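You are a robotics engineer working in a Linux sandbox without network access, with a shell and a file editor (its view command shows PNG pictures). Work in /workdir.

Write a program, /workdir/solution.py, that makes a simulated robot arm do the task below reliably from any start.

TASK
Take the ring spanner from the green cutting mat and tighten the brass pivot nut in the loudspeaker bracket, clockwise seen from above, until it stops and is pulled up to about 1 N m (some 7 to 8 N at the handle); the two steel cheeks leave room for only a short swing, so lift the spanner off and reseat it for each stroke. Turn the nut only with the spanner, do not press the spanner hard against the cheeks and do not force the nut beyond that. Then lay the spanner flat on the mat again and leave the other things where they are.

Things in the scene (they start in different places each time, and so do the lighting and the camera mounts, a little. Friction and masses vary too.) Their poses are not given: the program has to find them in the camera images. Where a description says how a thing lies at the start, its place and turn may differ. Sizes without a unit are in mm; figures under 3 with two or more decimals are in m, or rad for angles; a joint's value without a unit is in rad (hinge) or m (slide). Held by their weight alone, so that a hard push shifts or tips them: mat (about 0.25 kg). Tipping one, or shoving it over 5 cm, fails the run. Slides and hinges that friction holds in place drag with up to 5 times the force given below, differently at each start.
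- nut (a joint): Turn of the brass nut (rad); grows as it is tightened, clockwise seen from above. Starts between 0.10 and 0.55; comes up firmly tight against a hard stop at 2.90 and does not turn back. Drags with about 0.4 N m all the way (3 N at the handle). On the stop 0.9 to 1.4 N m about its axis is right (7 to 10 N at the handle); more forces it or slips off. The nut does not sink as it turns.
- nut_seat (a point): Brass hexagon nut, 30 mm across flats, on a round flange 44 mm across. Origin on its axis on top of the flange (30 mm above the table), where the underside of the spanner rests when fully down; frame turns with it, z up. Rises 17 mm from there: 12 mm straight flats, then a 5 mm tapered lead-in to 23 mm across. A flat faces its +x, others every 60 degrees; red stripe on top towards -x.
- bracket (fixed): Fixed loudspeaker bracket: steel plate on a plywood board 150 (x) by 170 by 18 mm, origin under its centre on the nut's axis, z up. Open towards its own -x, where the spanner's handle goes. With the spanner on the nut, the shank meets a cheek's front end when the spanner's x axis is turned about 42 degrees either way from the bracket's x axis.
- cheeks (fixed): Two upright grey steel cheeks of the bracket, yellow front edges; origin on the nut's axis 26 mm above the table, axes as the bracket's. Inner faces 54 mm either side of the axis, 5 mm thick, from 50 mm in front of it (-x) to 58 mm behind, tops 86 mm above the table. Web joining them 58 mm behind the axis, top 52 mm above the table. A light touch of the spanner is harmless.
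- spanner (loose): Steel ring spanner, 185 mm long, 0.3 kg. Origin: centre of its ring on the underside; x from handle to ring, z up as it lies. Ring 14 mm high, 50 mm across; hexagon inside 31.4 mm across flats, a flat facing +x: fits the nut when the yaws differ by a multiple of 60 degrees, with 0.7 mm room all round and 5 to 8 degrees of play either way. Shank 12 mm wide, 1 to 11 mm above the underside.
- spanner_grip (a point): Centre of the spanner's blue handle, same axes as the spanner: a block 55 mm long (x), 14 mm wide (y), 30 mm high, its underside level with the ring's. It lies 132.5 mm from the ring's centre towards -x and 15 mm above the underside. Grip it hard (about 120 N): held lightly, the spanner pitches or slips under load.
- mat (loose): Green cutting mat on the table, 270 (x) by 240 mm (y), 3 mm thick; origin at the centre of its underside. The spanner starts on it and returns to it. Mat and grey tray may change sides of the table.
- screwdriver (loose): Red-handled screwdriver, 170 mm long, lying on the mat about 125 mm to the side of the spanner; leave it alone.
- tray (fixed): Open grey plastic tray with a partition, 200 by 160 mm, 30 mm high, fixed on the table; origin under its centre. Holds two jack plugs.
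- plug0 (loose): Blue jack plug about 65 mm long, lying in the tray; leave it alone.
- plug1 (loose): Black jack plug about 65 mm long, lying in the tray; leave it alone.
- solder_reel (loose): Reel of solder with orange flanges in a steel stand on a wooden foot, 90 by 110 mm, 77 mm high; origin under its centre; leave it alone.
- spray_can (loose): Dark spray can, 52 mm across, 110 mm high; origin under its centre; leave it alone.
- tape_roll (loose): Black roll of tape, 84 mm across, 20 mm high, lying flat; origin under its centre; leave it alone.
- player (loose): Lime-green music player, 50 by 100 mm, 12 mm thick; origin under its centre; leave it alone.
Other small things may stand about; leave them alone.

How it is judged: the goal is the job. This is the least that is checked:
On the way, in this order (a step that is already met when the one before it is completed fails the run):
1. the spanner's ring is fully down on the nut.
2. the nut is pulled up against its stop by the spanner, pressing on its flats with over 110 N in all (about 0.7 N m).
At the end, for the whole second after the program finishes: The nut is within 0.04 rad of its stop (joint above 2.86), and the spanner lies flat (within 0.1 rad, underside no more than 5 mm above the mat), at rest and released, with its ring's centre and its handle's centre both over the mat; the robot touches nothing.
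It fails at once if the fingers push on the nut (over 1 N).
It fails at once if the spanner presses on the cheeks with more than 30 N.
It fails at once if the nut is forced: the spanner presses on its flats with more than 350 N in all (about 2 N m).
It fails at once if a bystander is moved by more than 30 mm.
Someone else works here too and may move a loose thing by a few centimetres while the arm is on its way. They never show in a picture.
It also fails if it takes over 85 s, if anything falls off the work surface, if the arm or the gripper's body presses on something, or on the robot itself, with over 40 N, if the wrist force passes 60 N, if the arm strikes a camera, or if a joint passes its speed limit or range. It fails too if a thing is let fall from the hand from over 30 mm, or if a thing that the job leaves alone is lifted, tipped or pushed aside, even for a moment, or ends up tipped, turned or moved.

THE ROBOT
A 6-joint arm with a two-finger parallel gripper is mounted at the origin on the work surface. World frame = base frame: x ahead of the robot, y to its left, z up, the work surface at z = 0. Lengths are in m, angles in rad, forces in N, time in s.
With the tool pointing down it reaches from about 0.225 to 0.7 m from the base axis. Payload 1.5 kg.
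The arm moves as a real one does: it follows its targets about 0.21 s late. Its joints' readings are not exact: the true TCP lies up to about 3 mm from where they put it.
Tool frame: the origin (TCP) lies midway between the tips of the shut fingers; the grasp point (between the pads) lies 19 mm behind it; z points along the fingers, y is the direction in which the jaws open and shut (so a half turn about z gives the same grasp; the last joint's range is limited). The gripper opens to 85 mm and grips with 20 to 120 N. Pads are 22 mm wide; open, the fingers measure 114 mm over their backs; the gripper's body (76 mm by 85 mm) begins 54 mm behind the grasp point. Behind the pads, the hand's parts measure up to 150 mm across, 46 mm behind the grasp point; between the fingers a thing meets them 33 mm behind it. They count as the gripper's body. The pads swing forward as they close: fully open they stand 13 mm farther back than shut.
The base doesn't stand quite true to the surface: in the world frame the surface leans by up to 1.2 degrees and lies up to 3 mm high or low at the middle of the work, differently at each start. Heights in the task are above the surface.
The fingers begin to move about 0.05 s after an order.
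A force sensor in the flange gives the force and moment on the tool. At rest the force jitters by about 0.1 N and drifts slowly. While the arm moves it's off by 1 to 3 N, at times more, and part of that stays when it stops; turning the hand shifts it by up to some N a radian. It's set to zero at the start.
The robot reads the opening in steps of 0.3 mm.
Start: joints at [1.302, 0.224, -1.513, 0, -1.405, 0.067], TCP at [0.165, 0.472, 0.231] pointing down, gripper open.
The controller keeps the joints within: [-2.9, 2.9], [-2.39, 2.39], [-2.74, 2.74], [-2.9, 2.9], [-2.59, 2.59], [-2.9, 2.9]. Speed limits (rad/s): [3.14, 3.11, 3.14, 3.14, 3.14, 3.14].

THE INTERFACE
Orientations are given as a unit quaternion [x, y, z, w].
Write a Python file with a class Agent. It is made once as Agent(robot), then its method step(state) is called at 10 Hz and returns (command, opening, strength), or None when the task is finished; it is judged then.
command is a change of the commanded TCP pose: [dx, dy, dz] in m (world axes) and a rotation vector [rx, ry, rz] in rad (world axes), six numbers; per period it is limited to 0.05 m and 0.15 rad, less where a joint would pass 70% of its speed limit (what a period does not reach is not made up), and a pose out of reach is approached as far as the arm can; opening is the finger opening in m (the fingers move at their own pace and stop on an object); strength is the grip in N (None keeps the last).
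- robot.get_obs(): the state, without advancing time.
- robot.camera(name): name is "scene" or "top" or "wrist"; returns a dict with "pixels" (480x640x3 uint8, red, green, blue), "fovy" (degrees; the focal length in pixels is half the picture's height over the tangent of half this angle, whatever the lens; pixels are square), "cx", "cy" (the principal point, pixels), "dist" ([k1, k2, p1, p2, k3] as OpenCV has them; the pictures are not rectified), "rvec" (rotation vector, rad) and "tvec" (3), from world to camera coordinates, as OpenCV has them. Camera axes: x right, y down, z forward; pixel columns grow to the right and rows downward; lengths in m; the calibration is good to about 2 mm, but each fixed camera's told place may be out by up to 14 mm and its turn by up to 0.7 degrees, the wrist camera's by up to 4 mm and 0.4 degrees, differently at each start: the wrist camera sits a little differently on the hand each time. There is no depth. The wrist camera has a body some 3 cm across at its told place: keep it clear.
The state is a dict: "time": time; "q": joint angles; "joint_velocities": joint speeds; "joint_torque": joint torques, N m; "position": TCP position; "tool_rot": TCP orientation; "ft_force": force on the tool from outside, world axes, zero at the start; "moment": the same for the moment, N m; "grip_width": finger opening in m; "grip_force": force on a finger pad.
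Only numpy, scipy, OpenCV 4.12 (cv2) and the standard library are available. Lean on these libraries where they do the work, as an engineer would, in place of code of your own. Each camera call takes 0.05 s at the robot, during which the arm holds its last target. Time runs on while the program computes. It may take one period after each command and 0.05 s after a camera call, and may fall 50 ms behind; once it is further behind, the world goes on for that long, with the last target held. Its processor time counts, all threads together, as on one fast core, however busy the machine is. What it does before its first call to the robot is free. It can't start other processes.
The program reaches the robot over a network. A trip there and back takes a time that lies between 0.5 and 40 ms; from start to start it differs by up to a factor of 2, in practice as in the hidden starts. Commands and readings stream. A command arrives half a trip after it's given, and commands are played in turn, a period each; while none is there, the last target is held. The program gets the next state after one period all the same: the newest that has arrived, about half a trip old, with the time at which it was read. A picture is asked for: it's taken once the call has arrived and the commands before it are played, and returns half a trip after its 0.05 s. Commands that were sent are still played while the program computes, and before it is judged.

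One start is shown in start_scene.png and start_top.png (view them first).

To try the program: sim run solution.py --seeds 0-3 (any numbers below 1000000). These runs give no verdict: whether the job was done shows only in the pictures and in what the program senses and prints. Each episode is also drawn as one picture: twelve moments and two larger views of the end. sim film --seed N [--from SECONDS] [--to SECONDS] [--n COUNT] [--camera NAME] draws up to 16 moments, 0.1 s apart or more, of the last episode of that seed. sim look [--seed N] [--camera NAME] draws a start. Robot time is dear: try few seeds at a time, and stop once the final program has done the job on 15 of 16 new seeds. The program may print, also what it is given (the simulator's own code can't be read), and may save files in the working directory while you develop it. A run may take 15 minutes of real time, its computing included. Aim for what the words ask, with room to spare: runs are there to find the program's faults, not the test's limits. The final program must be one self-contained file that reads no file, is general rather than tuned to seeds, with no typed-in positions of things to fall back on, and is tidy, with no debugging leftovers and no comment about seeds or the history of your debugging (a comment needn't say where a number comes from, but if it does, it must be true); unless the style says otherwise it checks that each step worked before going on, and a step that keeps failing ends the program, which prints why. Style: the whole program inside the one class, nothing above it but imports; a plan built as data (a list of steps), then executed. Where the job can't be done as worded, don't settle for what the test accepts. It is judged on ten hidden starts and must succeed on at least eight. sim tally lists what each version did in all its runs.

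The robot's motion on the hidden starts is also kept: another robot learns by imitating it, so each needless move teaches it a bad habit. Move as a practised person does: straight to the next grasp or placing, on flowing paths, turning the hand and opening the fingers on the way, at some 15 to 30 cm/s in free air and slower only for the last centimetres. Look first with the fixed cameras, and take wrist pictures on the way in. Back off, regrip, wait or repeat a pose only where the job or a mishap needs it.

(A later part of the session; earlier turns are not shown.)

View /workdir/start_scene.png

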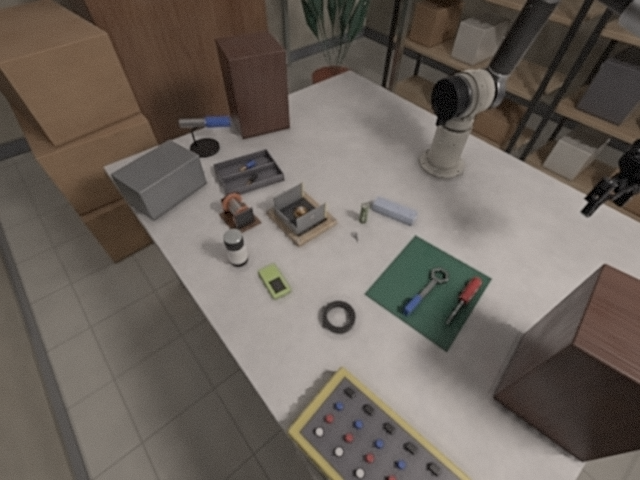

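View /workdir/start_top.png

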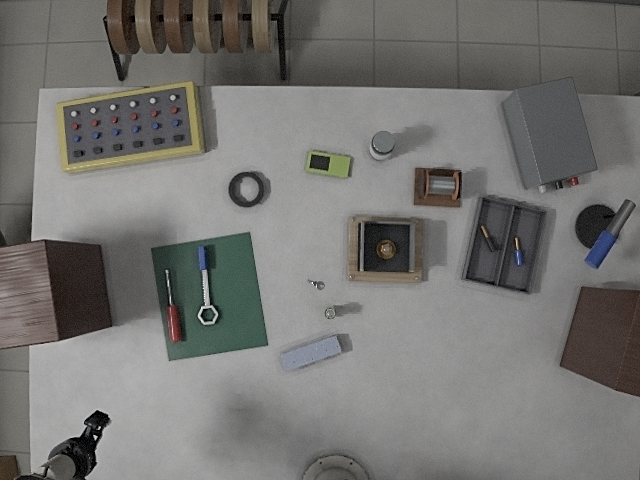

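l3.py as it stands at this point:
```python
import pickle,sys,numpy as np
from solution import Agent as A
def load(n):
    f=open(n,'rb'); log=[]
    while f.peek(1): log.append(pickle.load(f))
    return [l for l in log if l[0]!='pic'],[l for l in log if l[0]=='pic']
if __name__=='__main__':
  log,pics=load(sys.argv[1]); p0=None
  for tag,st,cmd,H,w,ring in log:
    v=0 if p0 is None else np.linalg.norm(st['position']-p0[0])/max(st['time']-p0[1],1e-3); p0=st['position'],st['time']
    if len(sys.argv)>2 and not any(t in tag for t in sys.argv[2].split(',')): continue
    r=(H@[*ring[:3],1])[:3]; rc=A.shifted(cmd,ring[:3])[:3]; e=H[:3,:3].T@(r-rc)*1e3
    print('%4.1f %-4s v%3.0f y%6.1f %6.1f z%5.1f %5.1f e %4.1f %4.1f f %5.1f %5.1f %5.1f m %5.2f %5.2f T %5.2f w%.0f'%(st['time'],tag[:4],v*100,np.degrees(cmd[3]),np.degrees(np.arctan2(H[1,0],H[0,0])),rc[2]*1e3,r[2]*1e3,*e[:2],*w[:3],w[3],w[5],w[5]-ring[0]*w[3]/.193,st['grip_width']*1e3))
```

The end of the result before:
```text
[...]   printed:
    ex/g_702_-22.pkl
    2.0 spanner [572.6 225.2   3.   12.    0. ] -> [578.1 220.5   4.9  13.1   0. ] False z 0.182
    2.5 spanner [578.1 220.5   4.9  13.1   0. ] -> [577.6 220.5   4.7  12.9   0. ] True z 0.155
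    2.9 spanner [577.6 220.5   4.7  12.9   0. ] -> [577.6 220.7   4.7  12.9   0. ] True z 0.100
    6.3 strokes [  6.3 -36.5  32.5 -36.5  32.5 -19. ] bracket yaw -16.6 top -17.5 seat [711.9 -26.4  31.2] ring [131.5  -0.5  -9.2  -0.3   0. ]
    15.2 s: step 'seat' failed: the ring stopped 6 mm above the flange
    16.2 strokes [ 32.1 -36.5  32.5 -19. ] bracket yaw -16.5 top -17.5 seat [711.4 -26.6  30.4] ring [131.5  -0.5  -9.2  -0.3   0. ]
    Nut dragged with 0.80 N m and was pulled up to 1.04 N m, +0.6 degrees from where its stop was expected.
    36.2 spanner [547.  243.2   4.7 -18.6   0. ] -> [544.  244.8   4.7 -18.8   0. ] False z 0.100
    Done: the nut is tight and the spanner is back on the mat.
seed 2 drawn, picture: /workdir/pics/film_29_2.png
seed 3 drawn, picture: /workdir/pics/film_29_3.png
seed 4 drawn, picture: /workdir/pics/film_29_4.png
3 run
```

```bash
cd /workdir; python3 l3.py ex/g_702_-22.pkl | awk '($1>8.5 && $1<15)'; echo; python3 l3.py ex/g_523_-12.pkl | awk '($1>22.5 && $1<30.3)';echo; python3 l3.py ex/g_702_-22.pkl pull| tail -22; python3 l3.py ex/g_579_12.pkl pull| tail -12;  python3 l3.py ex/g_579_12.pkl lay,let| tail -24
```

View /workdir/pics/film_29_4.png

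```text
 8.6 seat v  4 y -10.0  -10.0 z 34.2  46.2 e -0.2  0.3 f  -0.9  -0.7   0.7 m -0.02 -0.01 T  0.00 w11
 8.7 seat v  4 y -10.0  -10.0 z 32.5  42.3 e -0.2  0.3 f  -1.1  -0.2   1.5 m -0.01 -0.01 T  0.00 w11
 8.8 seat v  4 y -10.0  -10.0 z 32.2  38.4 e -0.3  0.2 f  -1.5  -0.2   1.6 m -0.02 -0.02 T -0.01 w11
 8.9 seat v  3 y -10.0  -10.0 z 31.7  35.5 e -0.4  0.2 f  -1.7   0.0   1.9 m -0.02 -0.02 T -0.00 w11
 9.0 seat v  2 y -10.0  -10.0 z 31.0  33.7 e -0.4  0.2 f  -2.3  -0.4   1.2 m -0.01 -0.02 T -0.01 w11
 9.1 stro v  1 y -10.0  -10.0 z 32.4  32.9 e -0.4  0.2 f  -3.2  -0.3   2.1 m -0.02 -0.02 T -0.00 w11
 9.2 stro v  1 y -10.2  -10.0 z 33.9  32.3 e -0.3  0.2 f  -4.2   0.1   2.4 m -0.01 -0.02 T -0.02 w11
 9.3 stro v  0 y -11.2  -10.0 z 33.9  32.1 e -0.3  0.2 f  -4.5  -0.1   2.7 m  0.00 -0.03 T -0.03 w11
 9.4 stro v  0 y -13.1  -10.0 z 33.9  32.1 e -0.3  0.2 f  -4.4  -0.2   2.6 m -0.00 -0.02 T -0.02 w11
 9.5 stro v  0 y -15.9  -10.5 z 33.9  32.1 e -0.4 -0.5 f  -3.1   2.0   2.3 m  0.41  0.26 T -0.02 w11
 9.6 stro v  1 y -19.4  -11.6 z 33.9  32.0 e -0.6 -1.9 f  -2.4   4.6   2.5 m  0.99  0.72 T  0.04 w11
 9.7 stro v  4 y -23.4  -13.5 z 33.9  32.6 e -0.8 -2.0 f  -4.4   3.9   1.1 m  0.94  0.74 T  0.10 w11
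 9.8 stro v  6 y -27.4  -16.1 z 33.9  32.9 e -0.7 -1.7 f  -4.3   3.6   1.7 m  0.97  0.78 T  0.12 w11
 9.9 stro v  7 y -31.4  -19.3 z 33.9  32.8 e -0.8 -1.9 f  -7.4   0.0   1.4 m  0.17  0.96 T  0.84 w11
10.0 stro v  8 y -35.4  -23.0 z 33.9  32.6 e -0.7 -2.3 f  -8.7   1.1   2.0 m  0.41  1.10 T  0.82 w11
10.1 stro v  9 y -39.4  -26.9 z 33.9  32.6 e -0.7 -2.2 f  -9.9   1.9   1.4 m  0.31  1.03 T  0.81 w11
10.2 stro v  9 y -43.4  -30.8 z 33.9  32.5 e -0.7 -2.0 f -10.5   3.0   2.7 m  0.27  0.97 T  0.79 w11
10.3 stro v  9 y -47.0  -34.8 z 33.9  32.5 e -0.7 -1.9 f -11.2   1.5   2.0 m  0.19  0.97 T  0.84 w11
10.4 stro v  9 y -49.8  -38.8 z 33.9  32.5 e -0.7 -1.8 f -12.5   1.1   2.5 m  0.09  0.93 T  0.87 w11
10.5 stro v  9 y -51.7  -42.6 z 33.9  32.5 e -0.7 -1.6 f -12.3   0.2   2.0 m  0.04  0.85 T  0.82 w11
10.6 stro v  8 y -52.6  -46.0 z 33.9  32.4 e -0.7 -1.4 f -12.5   0.2   2.0 m -0.05  0.79 T  0.82 w11
10.7 stro v  7 y -52.8  -48.8 z 33.9  32.4 e -0.7 -1.2 f -12.0   0.2   2.2 m -0.11  0.73 T  0.81 w11
10.8 stro v  5 y -52.8  -50.8 z 33.9  32.3 e -0.7 -1.1 f -11.6   0.1   2.8 m -0.15  0.71 T  0.81 w11
10.9 stro v  3 y -52.8  -51.9 z 33.9  32.3 e -0.7 -1.1 f -13.3   0.0   3.1 m -0.14  0.68 T  0.77 w11
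11.0 stro v  1 y -52.8  -52.4 z 33.9  32.4 e -0.7 -1.1 f -12.3   0.7   2.5 m -0.11  0.73 T  0.80 w11
11.1 stro v  1 y -52.0  -52.7 z 33.9  32.4 e -0.7 -1.1 f -12.3   0.6   2.4 m -0.07  0.75 T  0.80 w11
11.2 stro v  0 y -49.1  -52.7 z 33.9  32.4 e -0.7 -1.1 f -12.2   0.6   2.3 m -0.07  0.74 T  0.78 w11
11.3 stro v  0 y -46.2  -52.6 z 34.7  32.4 e -0.7 -0.9 f -12.6  -0.3   2.6 m -0.20  0.60 T  0.74 w11
11.4 stro v  1 y -45.5  -51.4 z 38.5  31.8 e -0.8  0.8 f  -3.9  -0.3   3.8 m -0.32 -0.08 T  0.14 w11
11.5 stro v  5 y -45.5  -49.3 z 45.1  31.4 e -0.7  1.0 f  -0.8   0.8   3.3 m -0.22 -0.19 T -0.04 w11
11.6 stro v  5 y -45.5  -47.5 z 52.7  32.8 e -0.7  0.7 f   0.7   0.6  -0.1 m -0.05 -0.05 T -0.02 w11
11.7 stro v  4 y -45.5  -46.4 z 59.3  36.6 e -0.3  1.3 f  -2.1  -0.2  -0.7 m -0.23 -0.17 T -0.01 w11
11.8 seat v  7 y -44.9  -45.8 z 63.1  43.4 e -0.3  1.3 f  -2.1   1.2   0.5 m  0.00 -0.05 T -0.05 w11
11.9 seat v  7 y -42.2  -45.6 z 63.9  49.7 e -1.3  0.1 f  -2.5   0.3   1.2 m  0.02 -0.02 T -0.04 w11
12.0 seat v  6 y -37.3  -45.3 z 63.9  55.0 e -1.9 -0.9 f  -1.9   0.7   0.2 m  0.01 -0.04 T -0.05 w11
12.1 seat v  6 y -30.9  -44.0 z 63.9  61.0 e -0.5  1.1 f  -2.6   0.6   0.1 m -0.00 -0.04 T -0.04 w11
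12.2 seat v  7 y -24.4  -41.2 z 63.9  66.3 e  1.5  3.4 f  -2.0   2.3   1.0 m  0.13 -0.03 T -0.12 w11
12.3 seat v 12 y -17.9  -36.8 z 63.9  66.1 e  0.5  1.9 f  -2.9   0.5   0.2 m  0.03 -0.04 T -0.07 w11
12.4 seat v 13 y -11.4  -31.2 z 63.9  66.2 e  0.8  1.5 f  -1.1   0.8   0.7 m  0.06 -0.03 T -0.07 w11
12.5 seat v 14 y  -4.9  -25.1 z 63.9  66.5 e  1.2  1.3 f  -1.9   0.1   1.1 m  0.04 -0.03 T -0.06 w11
12.6 seat v 15 y   1.6  -18.7 z 63.9  66.7 e  1.4  1.1 f  -1.8   1.6   0.8 m  0.03 -0.03 T -0.05 w11
12.7 seat v 15 y   8.0  -12.3 z 63.9  66.8 e  1.6  1.0 f  -1.3   0.9   1.0 m  0.01 -0.02 T -0.02 w11
12.8 seat v 15 y  12.9   -5.8 z 63.9  66.9 e  1.7  0.9 f  -1.0  -0.4  -0.1 m -0.01 -0.01 T -0.01 w11
12.9 seat v 15 y  15.6    0.6 z 63.9  67.0 e  1.7  0.7 f  -0.5  -0.9   1.7 m -0.03 -0.01 T  0.01 w11
13.0 seat v 14 y  16.2    6.5 z 63.9  67.1 e  0.3  0.4 f   0.4  -0.2   1.1 m -0.03  0.00 T  0.02 w11
13.1 seat v 11 y  16.2   11.0 z 63.9  68.1 e -0.6  0.1 f  -0.5  -0.8   0.7 m -0.06 -0.01 T  0.03 w11
13.2 seat v  7 y  16.2   13.8 z 63.6  68.9 e -0.1 -0.3 f   0.0   0.0   0.0 m  0.00  0.00 T  0.00 w11
13.3 seat v  3 y  16.2   15.2 z 61.9  68.7 e -0.1 -0.2 f  -0.3  -0.3   0.3 m  0.00  0.01 T  0.01 w11
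13.4 seat v  2 y  16.2   15.8 z 58.8  67.4 e -0.1  0.2 f  -0.7  -0.3   0.0 m  0.01  0.01 T  0.01 w11
13.5 seat v  2 y  16.2   16.1 z 54.9  65.3 e -0.6  0.6 f  -0.9  -0.6  -0.3 m  0.01  0.01 T  0.00 w11
13.6 seat v  2 y  16.2   16.1 z 50.9  62.8 e -1.1  0.9 f  -0.8  -0.5   0.1 m  0.02  0.01 T -0.01 w11
13.7 seat v  3 y  16.2   16.2 z 46.9  60.8 e  0.4  0.3 f  -0.7  -0.2  -0.2 m  0.01  0.00 T -0.00 w11
13.8 seat v  3 y  16.2   16.2 z 42.9  58.4 e  1.8 -0.3 f  -0.5  -1.0  -0.3 m  0.01  0.02 T  0.01 w11
13.9 seat v  4 y  16.2   16.2 z 39.0  55.0 e  2.5 -0.6 f  -0.2  -0.5   0.3 m  0.01  0.00 T -0.00 w11
14.0 seat v  5 y  16.2   16.2 z 35.9  49.6 e  1.3 -0.2 f  -0.1  -0.7   0.6 m -0.00  0.01 T  0.02 w11
14.1 seat v  5 y  16.2   16.2 z 34.3  44.8 e  0.6  0.0 f  -0.3  -0.7  -0.1 m -0.00  0.02 T  0.02 w11
14.2 seat v  4 y  16.2   16.2 z 33.9  41.0 e -0.3 -0.1 f  -6.7  -0.2   8.5 m  0.18  0.11 T -0.01 w11
14.3 seat v  2 y  16.2   16.2 z 36.5  39.1 e -0.2 -0.1 f -12.4   1.2  14.9 m  0.38  0.23 T -0.03 w11
14.4 seat v  3 y  16.2   16.2 z 40.3  36.1 e -0.0  0.1 f  -1.8  -0.2  -1.4 m  0.10  0.01 T -0.06 w11
14.5 seat v  1 y  16.2   16.2 z 46.4  35.1 e  0.1  0.0 f  -2.1  -0.5   0.4 m  0.04  0.02 T -0.01 w11
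14.6 seat v  0 y  16.2   16.2 z 58.3  35.1 e  0.3  0.1 f  -2.0  -0.6   0.2 m  0.06  0.04 T  0.00 w11
14.7 seat v  1 y  16.2   16.2 z 75.0  35.7 e -0.3  0.4 f  -0.5  -0.8  -1.3 m -0.00  0.01 T  0.01 w11
14.8 seat v  7 y  16.2   16.2 z 94.5  42.9 e -0.2  0.6 f   4.4  -1.6  -1.7 m  0.03  0.01 T -0.01 w11
14.9 seat v 13 y  16.2   16.2 z114.1  55.9 e -0.7  0.7 f  -0.4  -1.0  -2.4 m -0.00  0.01 T  0.01 w11

22.6 seat v  3 y  36.4   36.5 z 24.8  28.8 e  0.3  0.1 f  -0.2  -1.0   0.2 m  0.04 -0.01 T -0.04 w11
22.6 seat v  2 y  36.4   36.5 z 24.8  26.9 e  0.2  0.2 f  -0.3  -1.1   0.4 m  0.03 -0.01 T -0.03 w11
22.8 pull v  1 y  36.2   36.5 z 24.8  26.1 e  0.3  0.2 f   0.2  -0.8   0.3 m  0.02 -0.00 T -0.02 w11
22.9 pull v  0 y  35.2   36.5 z 24.8  25.8 e  0.3  0.2 f   0.3  -0.5   0.2 m  0.04  0.01 T -0.02 w11
22.9 pull v  0 y  33.2   36.4 z 24.8  25.7 e  0.2  0.1 f   0.5  -0.9   0.7 m  0.03 -0.01 T -0.03 w11
23.1 pull v  1 y  30.2   35.9 z 24.8  25.3 e  0.1 -0.7 f   4.8   0.5   0.7 m  0.36  0.26 T  0.01 w11
23.1 pull v  2 y  26.4   34.9 z 24.8  24.0 e -0.1 -1.7 f  10.0   3.3   2.0 m  0.86  0.68 T  0.09 w11
23.2 pull v  4 y  22.3   33.1 z 24.8  23.3 e  0.1 -1.9 f  11.3   4.1   1.9 m  1.03  0.80 T  0.10 w11
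23.4 pull v  6 y  18.0   30.4 z 24.8  23.3 e  0.4 -2.1 f  10.0   1.4   1.0 m  0.64  0.94 T  0.50 w11
23.4 pull v  7 y  13.8   27.0 z 24.8  23.5 e  0.5 -2.6 f   9.3   0.5   0.0 m  0.26  1.17 T  0.99 w11
23.6 pull v  9 y   9.5   23.2 z 24.8  23.5 e  0.5 -2.7 f   8.3   0.2   0.8 m  0.42  1.25 T  0.96 w11
23.6 pull v  9 y   5.3   19.2 z 24.8  23.5 e  0.6 -2.7 f   7.2   0.6   0.9 m  0.46  1.25 T  0.93 w11
23.8 pull v 10 y   1.1   15.0 z 24.8  23.4 e  0.6 -2.7 f   5.6   0.5   0.7 m  0.55  1.32 T  0.94 w11
23.9 pull v 10 y  -3.1   10.8 z 24.8  23.4 e  0.6 -2.7 f   4.2   1.5   1.0 m  0.62  1.35 T  0.92 w11
23.9 pull v 10 y  -6.9    6.6 z 24.8  23.3 e  0.6 -2.7 f   2.7   2.0   2.5 m  0.70  1.38 T  0.90 w11
24.1 pull v 10 y  -9.9    2.4 z 24.8  23.1 e  0.6 -2.7 f   1.8   1.5   3.0 m  0.75  1.42 T  0.91 w11
24.1 pull v  9 y -11.9   -1.7 z 24.8  23.0 e  0.6 -2.6 f  -2.1   1.0   3.3 m  0.77  1.43 T  0.90 w11
24.2 pull v  8 y -12.9   -5.3 z 24.8  23.2 e  0.5 -2.6 f   4.8   2.7   2.2 m  0.87  1.47 T  0.87 w11
24.4 pull v  7 y -13.1   -8.2 z 24.8  23.6 e  0.5 -2.6 f   9.0   2.8   1.0 m  0.96  1.50 T  0.85 w11
24.4 pull v  5 y -13.1  -10.4 z 24.8  24.3 e  0.6 -2.6 f   8.1   1.2  -1.3 m  0.90  1.45 T  0.83 w11
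24.6 pull v  3 y -13.1  -11.6 z 24.8  24.8 e  0.7 -2.5 f   8.2   2.4  -2.9 m  0.91  1.48 T  0.85 w11
24.6 pull v  1 y -13.1  -12.3 z 24.8  25.0 e  0.7 -2.5 f   9.0   2.6  -3.2 m  0.96  1.52 T  0.86 w11
24.8 pull v  1 y -13.2  -12.5 z 24.8  24.8 e  0.7 -2.6 f   8.0   2.5  -2.6 m  1.01  1.55 T  0.86 w11
24.9 pull v  0 y -13.2  -12.6 z 24.8  24.8 e  0.7 -2.7 f   7.9   2.6  -2.8 m  1.03  1.55 T  0.84 w11
24.9 pull v  0 y -13.3  -12.7 z 24.8  24.8 e  0.7 -2.7 f   7.9   2.8  -2.7 m  1.03  1.55 T  0.85 w11
25.1 pull v  0 y -13.4  -12.8 z 24.8  24.8 e  0.7 -2.7 f   7.7   3.3  -2.7 m  1.04  1.57 T  0.86 w11
25.1 pull v  0 y -13.5  -12.8 z 24.8  24.8 e  0.7 -2.7 f   7.7   3.3  -2.5 m  1.04  1.57 T  0.86 w11
25.2 pull v  0 y -13.6  -12.9 z 24.8  24.8 e  0.7 -2.7 f   7.8   3.4  -2.7 m  1.03  1.56 T  0.85 w11
25.4 pull v  0 y -13.6  -13.0 z 24.8  24.8 e  0.7 -2.7 f   7.6   2.9  -2.5 m  1.04  1.57 T  0.86 w11
25.4 pull v  0 y -13.7  -13.1 z 24.8  24.8 e  0.7 -2.7 f   7.4   3.1  -2.3 m  1.03  1.56 T  0.86 w11
25.6 pull v  0 y -13.8  -13.1 z 24.8  24.8 e  0.7 -2.7 f   7.3   3.1  -2.4 m  1.03  1.58 T  0.88 w11
25.6 pull v  0 y -13.9  -13.2 z 24.8  24.8 e  0.7 -2.7 f   7.2   2.9  -2.4 m  1.03  1.56 T  0.86 w11
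25.8 pull v  0 y -14.0  -13.3 z 24.8  24.8 e  0.7 -2.7 f   7.2   3.0  -2.3 m  1.03  1.56 T  0.86 w11
25.9 pull v  0 y -14.0  -13.4 z 24.8  24.8 e  0.7 -2.7 f   7.5   2.6  -2.1 m  1.03  1.56 T  0.85 w11
25.9 pull v  0 y -14.1  -13.5 z 24.8  24.8 e  0.7 -2.7 f   7.3   3.0  -2.3 m  1.04  1.56 T  0.84 w11
26.1 pull v  0 y -14.2  -13.5 z 24.8  24.8 e  0.7 -2.7 f   7.1   2.7  -2.4 m  1.03  1.57 T  0.86 w11
26.1 pull v  0 y -14.3  -13.6 z 24.8  24.8 e  0.7 -2.7 f   7.2   3.4  -2.3 m  1.05  1.57 T  0.86 w11
26.2 pull v  0 y -14.4  -13.7 z 24.8  24.8 e  0.7 -2.7 f   6.8   3.1  -2.3 m  1.04  1.58 T  0.87 w11
26.4 pull v  0 y -14.4  -13.8 z 24.8  24.8 e  0.7 -2.7 f   6.6   3.2  -2.3 m  1.04  1.57 T  0.86 w11
26.4 pull v  0 y -14.5  -13.9 z 24.8  24.8 e  0.7 -2.7 f   6.7   3.2  -2.1 m  1.04  1.58 T  0.86 w11
26.6 pull v  0 y -14.6  -13.9 z 24.8  24.8 e  0.7 -2.7 f   6.7   3.0  -2.1 m  1.04  1.57 T  0.85 w11
26.6 pull v  0 y -14.7  -14.0 z 24.8  24.7 e  0.7 -2.7 f   6.5   2.9  -2.1 m  1.04  1.57 T  0.86 w11
26.8 pull v  0 y -14.8  -14.1 z 24.8  24.7 e  0.7 -2.7 f   6.7   2.9  -2.0 m  1.03  1.57 T  0.86 w11
26.9 pull v  0 y -14.8  -14.2 z 24.8  24.7 e  0.7 -2.7 f   6.6   2.8  -2.1 m  1.04  1.58 T  0.87 w11
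26.9 pull v  0 y -14.9  -14.3 z 24.8  24.7 e  0.7 -2.6 f   6.8   2.7  -1.9 m  1.02  1.57 T  0.86 w11
27.1 pull v  0 y -15.0  -14.3 z 24.8  24.7 e  0.7 -2.7 f   6.6   2.8  -1.7 m  1.03  1.57 T  0.86 w11
27.1 pull v  0 y -15.1  -14.4 z 24.8  24.7 e  0.6 -2.7 f   6.5   2.6  -1.8 m  1.04  1.57 T  0.86 w11
27.2 pull v  0 y -15.2  -14.5 z 24.8  24.7 e  0.7 -2.6 f   6.3   2.6  -1.9 m  1.04  1.56 T  0.85 w11
27.4 pull v  0 y -15.2  -14.6 z 24.8  24.7 e  0.7 -2.6 f   6.1   2.4  -1.6 m  1.03  1.55 T  0.85 w11
27.4 pull v  0 y -15.3  -14.7 z 24.8  24.7 e  0.7 -2.6 f   5.6   2.4  -2.0 m  1.04  1.57 T  0.86 w11
27.6 pull v  0 y -15.4  -14.7 z 24.8  24.7 e  0.7 -2.6 f   5.4   2.5  -2.2 m  1.04  1.57 T  0.86 w11
27.6 pull v  0 y -15.5  -14.8 z 24.8  24.7 e  0.7 -2.6 f   5.6   2.0  -2.1 m  1.04  1.57 T  0.86 w11
27.8 pull v  0 y -15.6  -14.9 z 24.8  24.7 e  0.7 -2.6 f   5.5   2.0  -2.0 m  1.02  1.56 T  0.86 w11
27.9 pull v  0 y -15.6  -15.0 z 24.8  24.7 e  0.6 -2.6 f   5.6   1.8  -1.8 m  1.03  1.57 T  0.86 w11
27.9 pull v  0 y -15.7  -15.1 z 24.8  24.7 e  0.6 -2.6 f   5.5   1.8  -1.6 m  1.03  1.56 T  0.86 w11
28.1 pull v  0 y -15.8  -15.1 z 24.8  24.7 e  0.7 -2.6 f   5.1   1.9  -1.5 m  1.02  1.56 T  0.87 w11
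28.1 pull v  0 y -15.9  -15.2 z 24.8  24.7 e  0.7 -2.6 f   5.2   2.1  -1.5 m  1.03  1.58 T  0.87 w11
28.2 pull v  0 y -16.0  -15.3 z 24.8  24.6 e  0.7 -2.6 f   5.4   1.7  -1.4 m  1.03  1.57 T  0.87 w11
28.4 pull v  0 y -16.0  -15.4 z 24.8  24.6 e  0.6 -2.6 f   5.4   2.0  -1.2 m  1.03  1.57 T  0.87 w11
28.4 pull v  0 y -16.1  -15.5 z 24.8  24.6 e  0.6 -2.6 f   5.3   2.4  -1.5 m  1.02  1.57 T  0.87 w11
28.6 pull v  0 y -16.2  -15.5 z 24.8  24.6 e  0.6 -2.6 f   5.1   2.5  -1.2 m  1.03  1.57 T  0.87 w11
28.6 pull v  0 y -16.3  -15.6 z 24.8  24.6 e  0.6 -2.6 f   5.1   2.4  -1.4 m  1.03  1.57 T  0.86 w11
28.8 pull v  0 y -16.4  -15.7 z 24.8  24.6 e  0.6 -2.6 f   5.2   2.7  -1.2 m  1.04  1.58 T  0.87 w11
28.9 pull v  0 y -16.4  -15.8 z 24.8  24.6 e  0.6 -2.6 f   4.9   2.7  -1.0 m  1.04  1.56 T  0.85 w11
28.9 pull v  0 y -16.5  -15.9 z 24.8  24.6 e  0.6 -2.6 f   5.0   2.5  -1.0 m  1.03  1.58 T  0.87 w11
29.1 pull v  0 y -16.6  -16.0 z 24.8  24.6 e  0.6 -2.6 f   4.7   2.8  -1.1 m  1.04  1.57 T  0.85 w11
29.1 pull v  0 y -16.7  -16.0 z 24.8  24.6 e  0.6 -2.6 f   4.4   2.9  -1.0 m  1.04  1.58 T  0.87 w11
29.2 pull v  0 y -16.8  -16.1 z 24.8  24.6 e  0.6 -2.6 f   4.2   3.0  -0.8 m  1.04  1.57 T  0.86 w11
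29.4 pull v  0 y -16.8  -16.2 z 24.8  24.6 e  0.6 -2.6 f   4.2   2.7  -0.8 m  1.04  1.56 T  0.85 w11
29.4 pull v  0 y -16.9  -16.3 z 24.8  24.6 e  0.6 -2.6 f   4.3   3.0  -0.4 m  1.04  1.59 T  0.88 w11
29.6 pull v  0 y -17.0  -16.4 z 24.8  24.6 e  0.6 -2.6 f   4.4   2.7  -0.6 m  1.03  1.58 T  0.87 w11
29.6 pull v  0 y -17.1  -16.4 z 24.8  24.5 e  0.6 -2.6 f   4.6   2.2  -0.5 m  0.88  1.60 T  0.99 w11
29.8 pull v  0 y -16.3  -16.5 z 24.8  24.5 e  0.6 -2.7 f   4.5   1.9  -0.2 m  0.79  1.63 T  1.09 w11
29.9 pull v  1 y -13.2  -16.8 z 24.8  24.6 e  0.6 -2.4 f   4.2  -0.6  -1.1 m  0.21  1.48 T  1.34 w11
29.9 pull v  1 y -10.1  -16.8 z 25.6  25.0 e  0.7 -2.0 f   6.1  -2.1  -2.4 m -0.06  1.35 T  1.39 w11
30.1 pull v  0 y  -9.3  -15.5 z 29.4  24.9 e  0.7  0.5 f   5.4  -2.3  -2.3 m -0.14  0.44 T  0.53 w11
30.1 pull v  4 y  -9.3  -13.4 z 36.0  24.4 e  0.9  1.8 f  -0.7  -3.3   0.3 m -0.34 -0.07 T  0.16 w11
30.2 lay  v  5 y  -9.3  -11.5 z 45.6  25.1 e  1.1  1.8 f   0.6  -2.1  -1.4 m -0.12 -0.08 T  0.00 w11

29.2 pull v  0 y -35.0  -34.5 z 32.2  30.6 e -0.5 -1.9 f -10.0   4.7   3.6 m  0.48  1.12 T  0.79 w11
29.3 pull v  0 y -35.1  -34.6 z 32.2  30.6 e -0.5 -1.9 f -10.0   4.3   2.9 m  0.47  1.13 T  0.81 w11
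29.4 pull v  0 y -35.1  -34.6 z 32.2  30.6 e -0.5 -1.9 f -10.0   4.5   3.1 m  0.45  1.13 T  0.82 w11
29.5 pull v  0 y -35.2  -34.7 z 32.2  30.6 e -0.5 -1.9 f  -9.9   4.4   3.1 m  0.46  1.12 T  0.81 w11
29.6 pull v  0 y -35.3  -34.8 z 32.2  30.6 e -0.5 -1.9 f -10.0   3.9   3.0 m  0.46  1.12 T  0.81 w11
29.7 pull v  0 y -35.4  -34.9 z 32.2  30.6 e -0.5 -1.9 f -10.2   3.9   2.7 m  0.44  1.12 T  0.82 w11
29.8 pull v  0 y -35.5  -35.0 z 32.2  30.6 e -0.5 -1.9 f -10.2   3.5   2.8 m  0.44  1.12 T  0.82 w11
29.9 pull v  0 y -35.5  -35.0 z 32.2  30.6 e -0.5 -1.9 f -10.2   4.0   2.9 m  0.45  1.13 T  0.82 w11
30.0 pull v  0 y -35.6  -35.1 z 32.2  30.6 e -0.5 -1.9 f  -9.9   3.9   2.9 m  0.44  1.13 T  0.83 w11
30.1 pull v  0 y -35.7  -35.2 z 32.2  30.6 e -0.5 -1.9 f -10.0   3.9   2.8 m  0.43  1.12 T  0.83 w11
30.2 pull v  0 y -35.8  -35.3 z 32.2  30.6 e -0.5 -1.9 f -10.1   4.2   3.1 m  0.45  1.11 T  0.80 w11
30.3 pull v  0 y -35.9  -35.4 z 32.2  30.6 e -0.5 -1.9 f -10.0   4.6   2.9 m  0.44  1.12 T  0.82 w11
30.4 pull v  0 y -35.9  -35.4 z 32.2  30.6 e -0.5 -1.9 f -10.3   4.8   2.8 m  0.45  1.12 T  0.82 w11
30.5 pull v  0 y -36.0  -35.5 z 32.2  30.5 e -0.5 -1.9 f -10.1   4.3   2.8 m  0.41  1.16 T  0.88 w11
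30.6 pull v  0 y -36.1  -35.6 z 32.2  30.5 e -0.5 -1.9 f -10.2   4.1   2.8 m  0.37  1.19 T  0.94 w11
30.7 pull v  0 y -36.2  -35.7 z 32.2  30.5 e -0.5 -2.0 f -10.6   4.1   2.9 m  0.36  1.21 T  0.97 w11
30.8 pull v  0 y -36.3  -35.7 z 32.2  30.5 e -0.5 -2.0 f -10.5   3.9   3.1 m  0.33  1.21 T  0.99 w11
30.9 pull v  0 y -35.5  -35.8 z 32.2  30.5 e -0.5 -2.1 f -10.6   4.1   3.3 m  0.33  1.23 T  1.00 w11
31.0 pull v  0 y -32.4  -35.9 z 32.2  30.5 e -0.5 -2.1 f -10.6   3.4   3.2 m  0.26  1.22 T  1.04 w11
31.1 pull v  0 y -29.4  -35.8 z 33.0  30.5 e -0.5 -1.9 f -11.0   3.2   3.4 m  0.18  1.08 T  0.96 w11
31.2 pull v  0 y -28.6  -34.5 z 36.8  30.2 e -0.5  0.6 f  -6.7   1.9   5.4 m -0.15  0.12 T  0.22 w11
31.3 pull v  4 y -28.6  -32.4 z 43.4  29.7 e -0.5  1.1 f  -3.6   1.5   6.9 m -0.07 -0.08 T -0.03 w11
31.5 pull v  0 y -36.2  -35.6 z 28.6  27.7 e  0.7 -1.9 f  -6.0   2.2   3.5 m  0.83  1.53 T  0.96 w11
31.6 pull v  0 y -36.3  -35.7 z 28.6  27.7 e  0.7 -1.9 f  -6.3   2.4   3.3 m  0.83  1.53 T  0.96 w11
31.7 pull v  0 y -36.4  -35.7 z 28.6  27.7 e  0.7 -1.9 f  -6.3   2.2   3.8 m  0.82  1.54 T  0.98 w11
31.8 pull v  0 y -36.5  -35.8 z 28.6  27.7 e  0.7 -1.9 f  -6.2   2.4   3.6 m  0.82  1.52 T  0.96 w11
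31.9 pull v  0 y -36.6  -35.9 z 28.6  27.7 e  0.7 -1.9 f  -6.5   2.4   3.6 m  0.84  1.53 T  0.96 w11
32.0 pull v  0 y -36.6  -36.0 z 28.6  27.7 e  0.7 -2.0 f  -6.9   2.2   3.4 m  0.83  1.53 T  0.97 w11
32.1 pull v  0 y -36.7  -36.1 z 28.6  27.6 e  0.7 -2.0 f  -6.6   1.5   3.4 m  0.73  1.56 T  1.06 w11
32.2 pull v  0 y -35.9  -36.1 z 28.6  27.6 e  0.7 -2.1 f  -6.6   1.6   3.5 m  0.73  1.58 T  1.08 w11
32.3 pull v  0 y -32.8  -36.2 z 28.6  27.6 e  0.7 -2.1 f  -6.7   1.3   3.5 m  0.63  1.58 T  1.15 w11
32.4 pull v  0 y -29.8  -36.2 z 29.4  27.6 e  0.7 -2.0 f  -7.1   0.7   3.5 m  0.59  1.47 T  1.06 w11
32.5 pull v  0 y -28.9  -34.9 z 33.2  27.4 e  0.7  0.5 f  -6.1  -1.0   4.5 m  0.24  0.57 T  0.41 w11
32.6 pull v  4 y -28.9  -32.8 z 39.8  26.9 e  0.8  1.3 f   0.2  -0.0   3.5 m  0.49  0.34 T  0.00 w11
35.4 lay  v 11 y -28.9  -29.0 z  0.1  12.9 e  0.8  0.9 f  -0.9  -0.3   0.6 m  0.04  0.01 T -0.02 w11
35.5 lay  v  6 y -28.9  -28.9 z -0.6   6.5 e  0.3  0.5 f  -0.3  -0.1   0.3 m  0.00 -0.01 T -0.01 w11
35.6 lay  v  3 y -28.9  -28.9 z -1.4   3.6 e  0.3  0.5 f   0.4  -0.6   0.3 m  0.02  0.00 T -0.01 w11
35.7 lay  v  1 y -28.9  -28.9 z -2.1   2.1 e  0.4  0.4 f   0.3  -0.1   0.7 m  0.00  0.00 T  0.00 w11
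35.8 lay  v  1 y -28.9  -28.9 z -2.8   1.0 e  0.3  0.4 f   0.2   0.3   1.1 m  0.00  0.00 T  0.00 w11
35.9 lay  v  1 y -28.9  -28.9 z -3.5  -0.0 e  0.1  0.3 f   0.3  -0.0   0.7 m  0.01 -0.00 T -0.01 w11
36.0 lay  v  1 y -28.9  -28.9 z -4.2  -0.9 e  0.0  0.3 f   0.2   0.3   1.0 m  0.01 -0.00 T -0.00 w11
36.1 lay  v  1 y -28.9  -28.9 z -4.9  -1.7 e -0.0  0.3 f  -0.3   0.1   0.6 m  0.00 -0.01 T -0.01 w11
36.2 lay  v  1 y -28.9  -28.9 z -5.6  -2.5 e -0.1  0.3 f  -0.5  -0.2   0.9 m  0.01 -0.01 T -0.02 w11
36.3 lay  v  1 y -28.9  -28.9 z -6.3  -3.1 e  0.1  0.3 f  -0.8  -0.2   1.9 m  0.02 -0.02 T -0.04 w11
36.4 let  v  1 y -28.9  -28.9 z -6.3  -3.6 e  0.3  0.3 f  -1.5  -0.7   3.0 m  0.03 -0.02 T -0.04 w11
36.5 let  v  1 y -28.9  -28.9 z -6.3  -4.1 e  0.5  0.3 f  -1.3  -0.6   3.9 m  0.04 -0.02 T -0.04 w13
36.6 let  v  1 y -28.9  -28.9 z -6.3  -4.9 e  0.3  0.3 f  -0.4  -0.9   3.0 m  0.01 -0.01 T -0.01 w16
36.7 let  v  1 y -28.9  -28.9 z -6.3  -5.5 e -0.1  0.3 f  -0.3  -0.7   3.7 m -0.00 -0.02 T -0.02 w19
36.8 let  v  0 y -28.9  -28.9 z -4.0  -5.7 e -0.1  0.2 f  -0.2  -0.5   3.4 m  0.01 -0.01 T -0.01 w34
36.9 let  v  0 y -28.9  -28.9 z  7.2  -5.7 e  0.4  0.2 f  -0.3  -0.6   3.3 m  0.01  0.00 T -0.00 w36
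37.0 let  v  0 y -28.9  -28.9 z 26.9  -5.7 e  1.3  0.2 f  -0.2  -0.3   3.3 m  0.01 -0.00 T -0.01 w36
37.1 let  v  1 y -28.9  -28.9 z 50.5  -5.1 e  1.9  0.2 f   0.9  -0.1   2.6 m  0.01 -0.01 T -0.01 w36
37.2 let  v  9 y -28.9  -28.9 z 70.1   2.2 e -0.8 -0.1 f  -0.6  -1.0   0.9 m  0.02 -0.01 T -0.03 w36
37.3 let  v 18 y -28.9  -28.9 z 81.3  20.2 e -0.7  0.0 f   0.2  -1.3   2.3 m  0.02 -0.01 T -0.02 w36
37.4 let  v 21 y -28.9  -28.9 z 83.7  41.3 e -0.5  0.2 f  -1.0   0.1   2.6 m  0.01 -0.02 T -0.02 w36
37.5 let  v 18 y -28.9  -28.9 z 83.7  59.8 e -0.8  0.3 f   0.0  -0.7   2.9 m  0.02 -0.01 T -0.02 w36
37.6 let  v 12 y -28.9  -28.9 z 83.7  72.5 e -0.9  0.2 f   0.8  -0.6   3.4 m  0.01 -0.01 T -0.02 w36
37.7 let  v  6 y -28.9  -28.9 z 83.7  79.1 e -0.7  0.2 f  -0.0  -0.7   3.0 m  0.02 -0.01 T -0.02 w36
```

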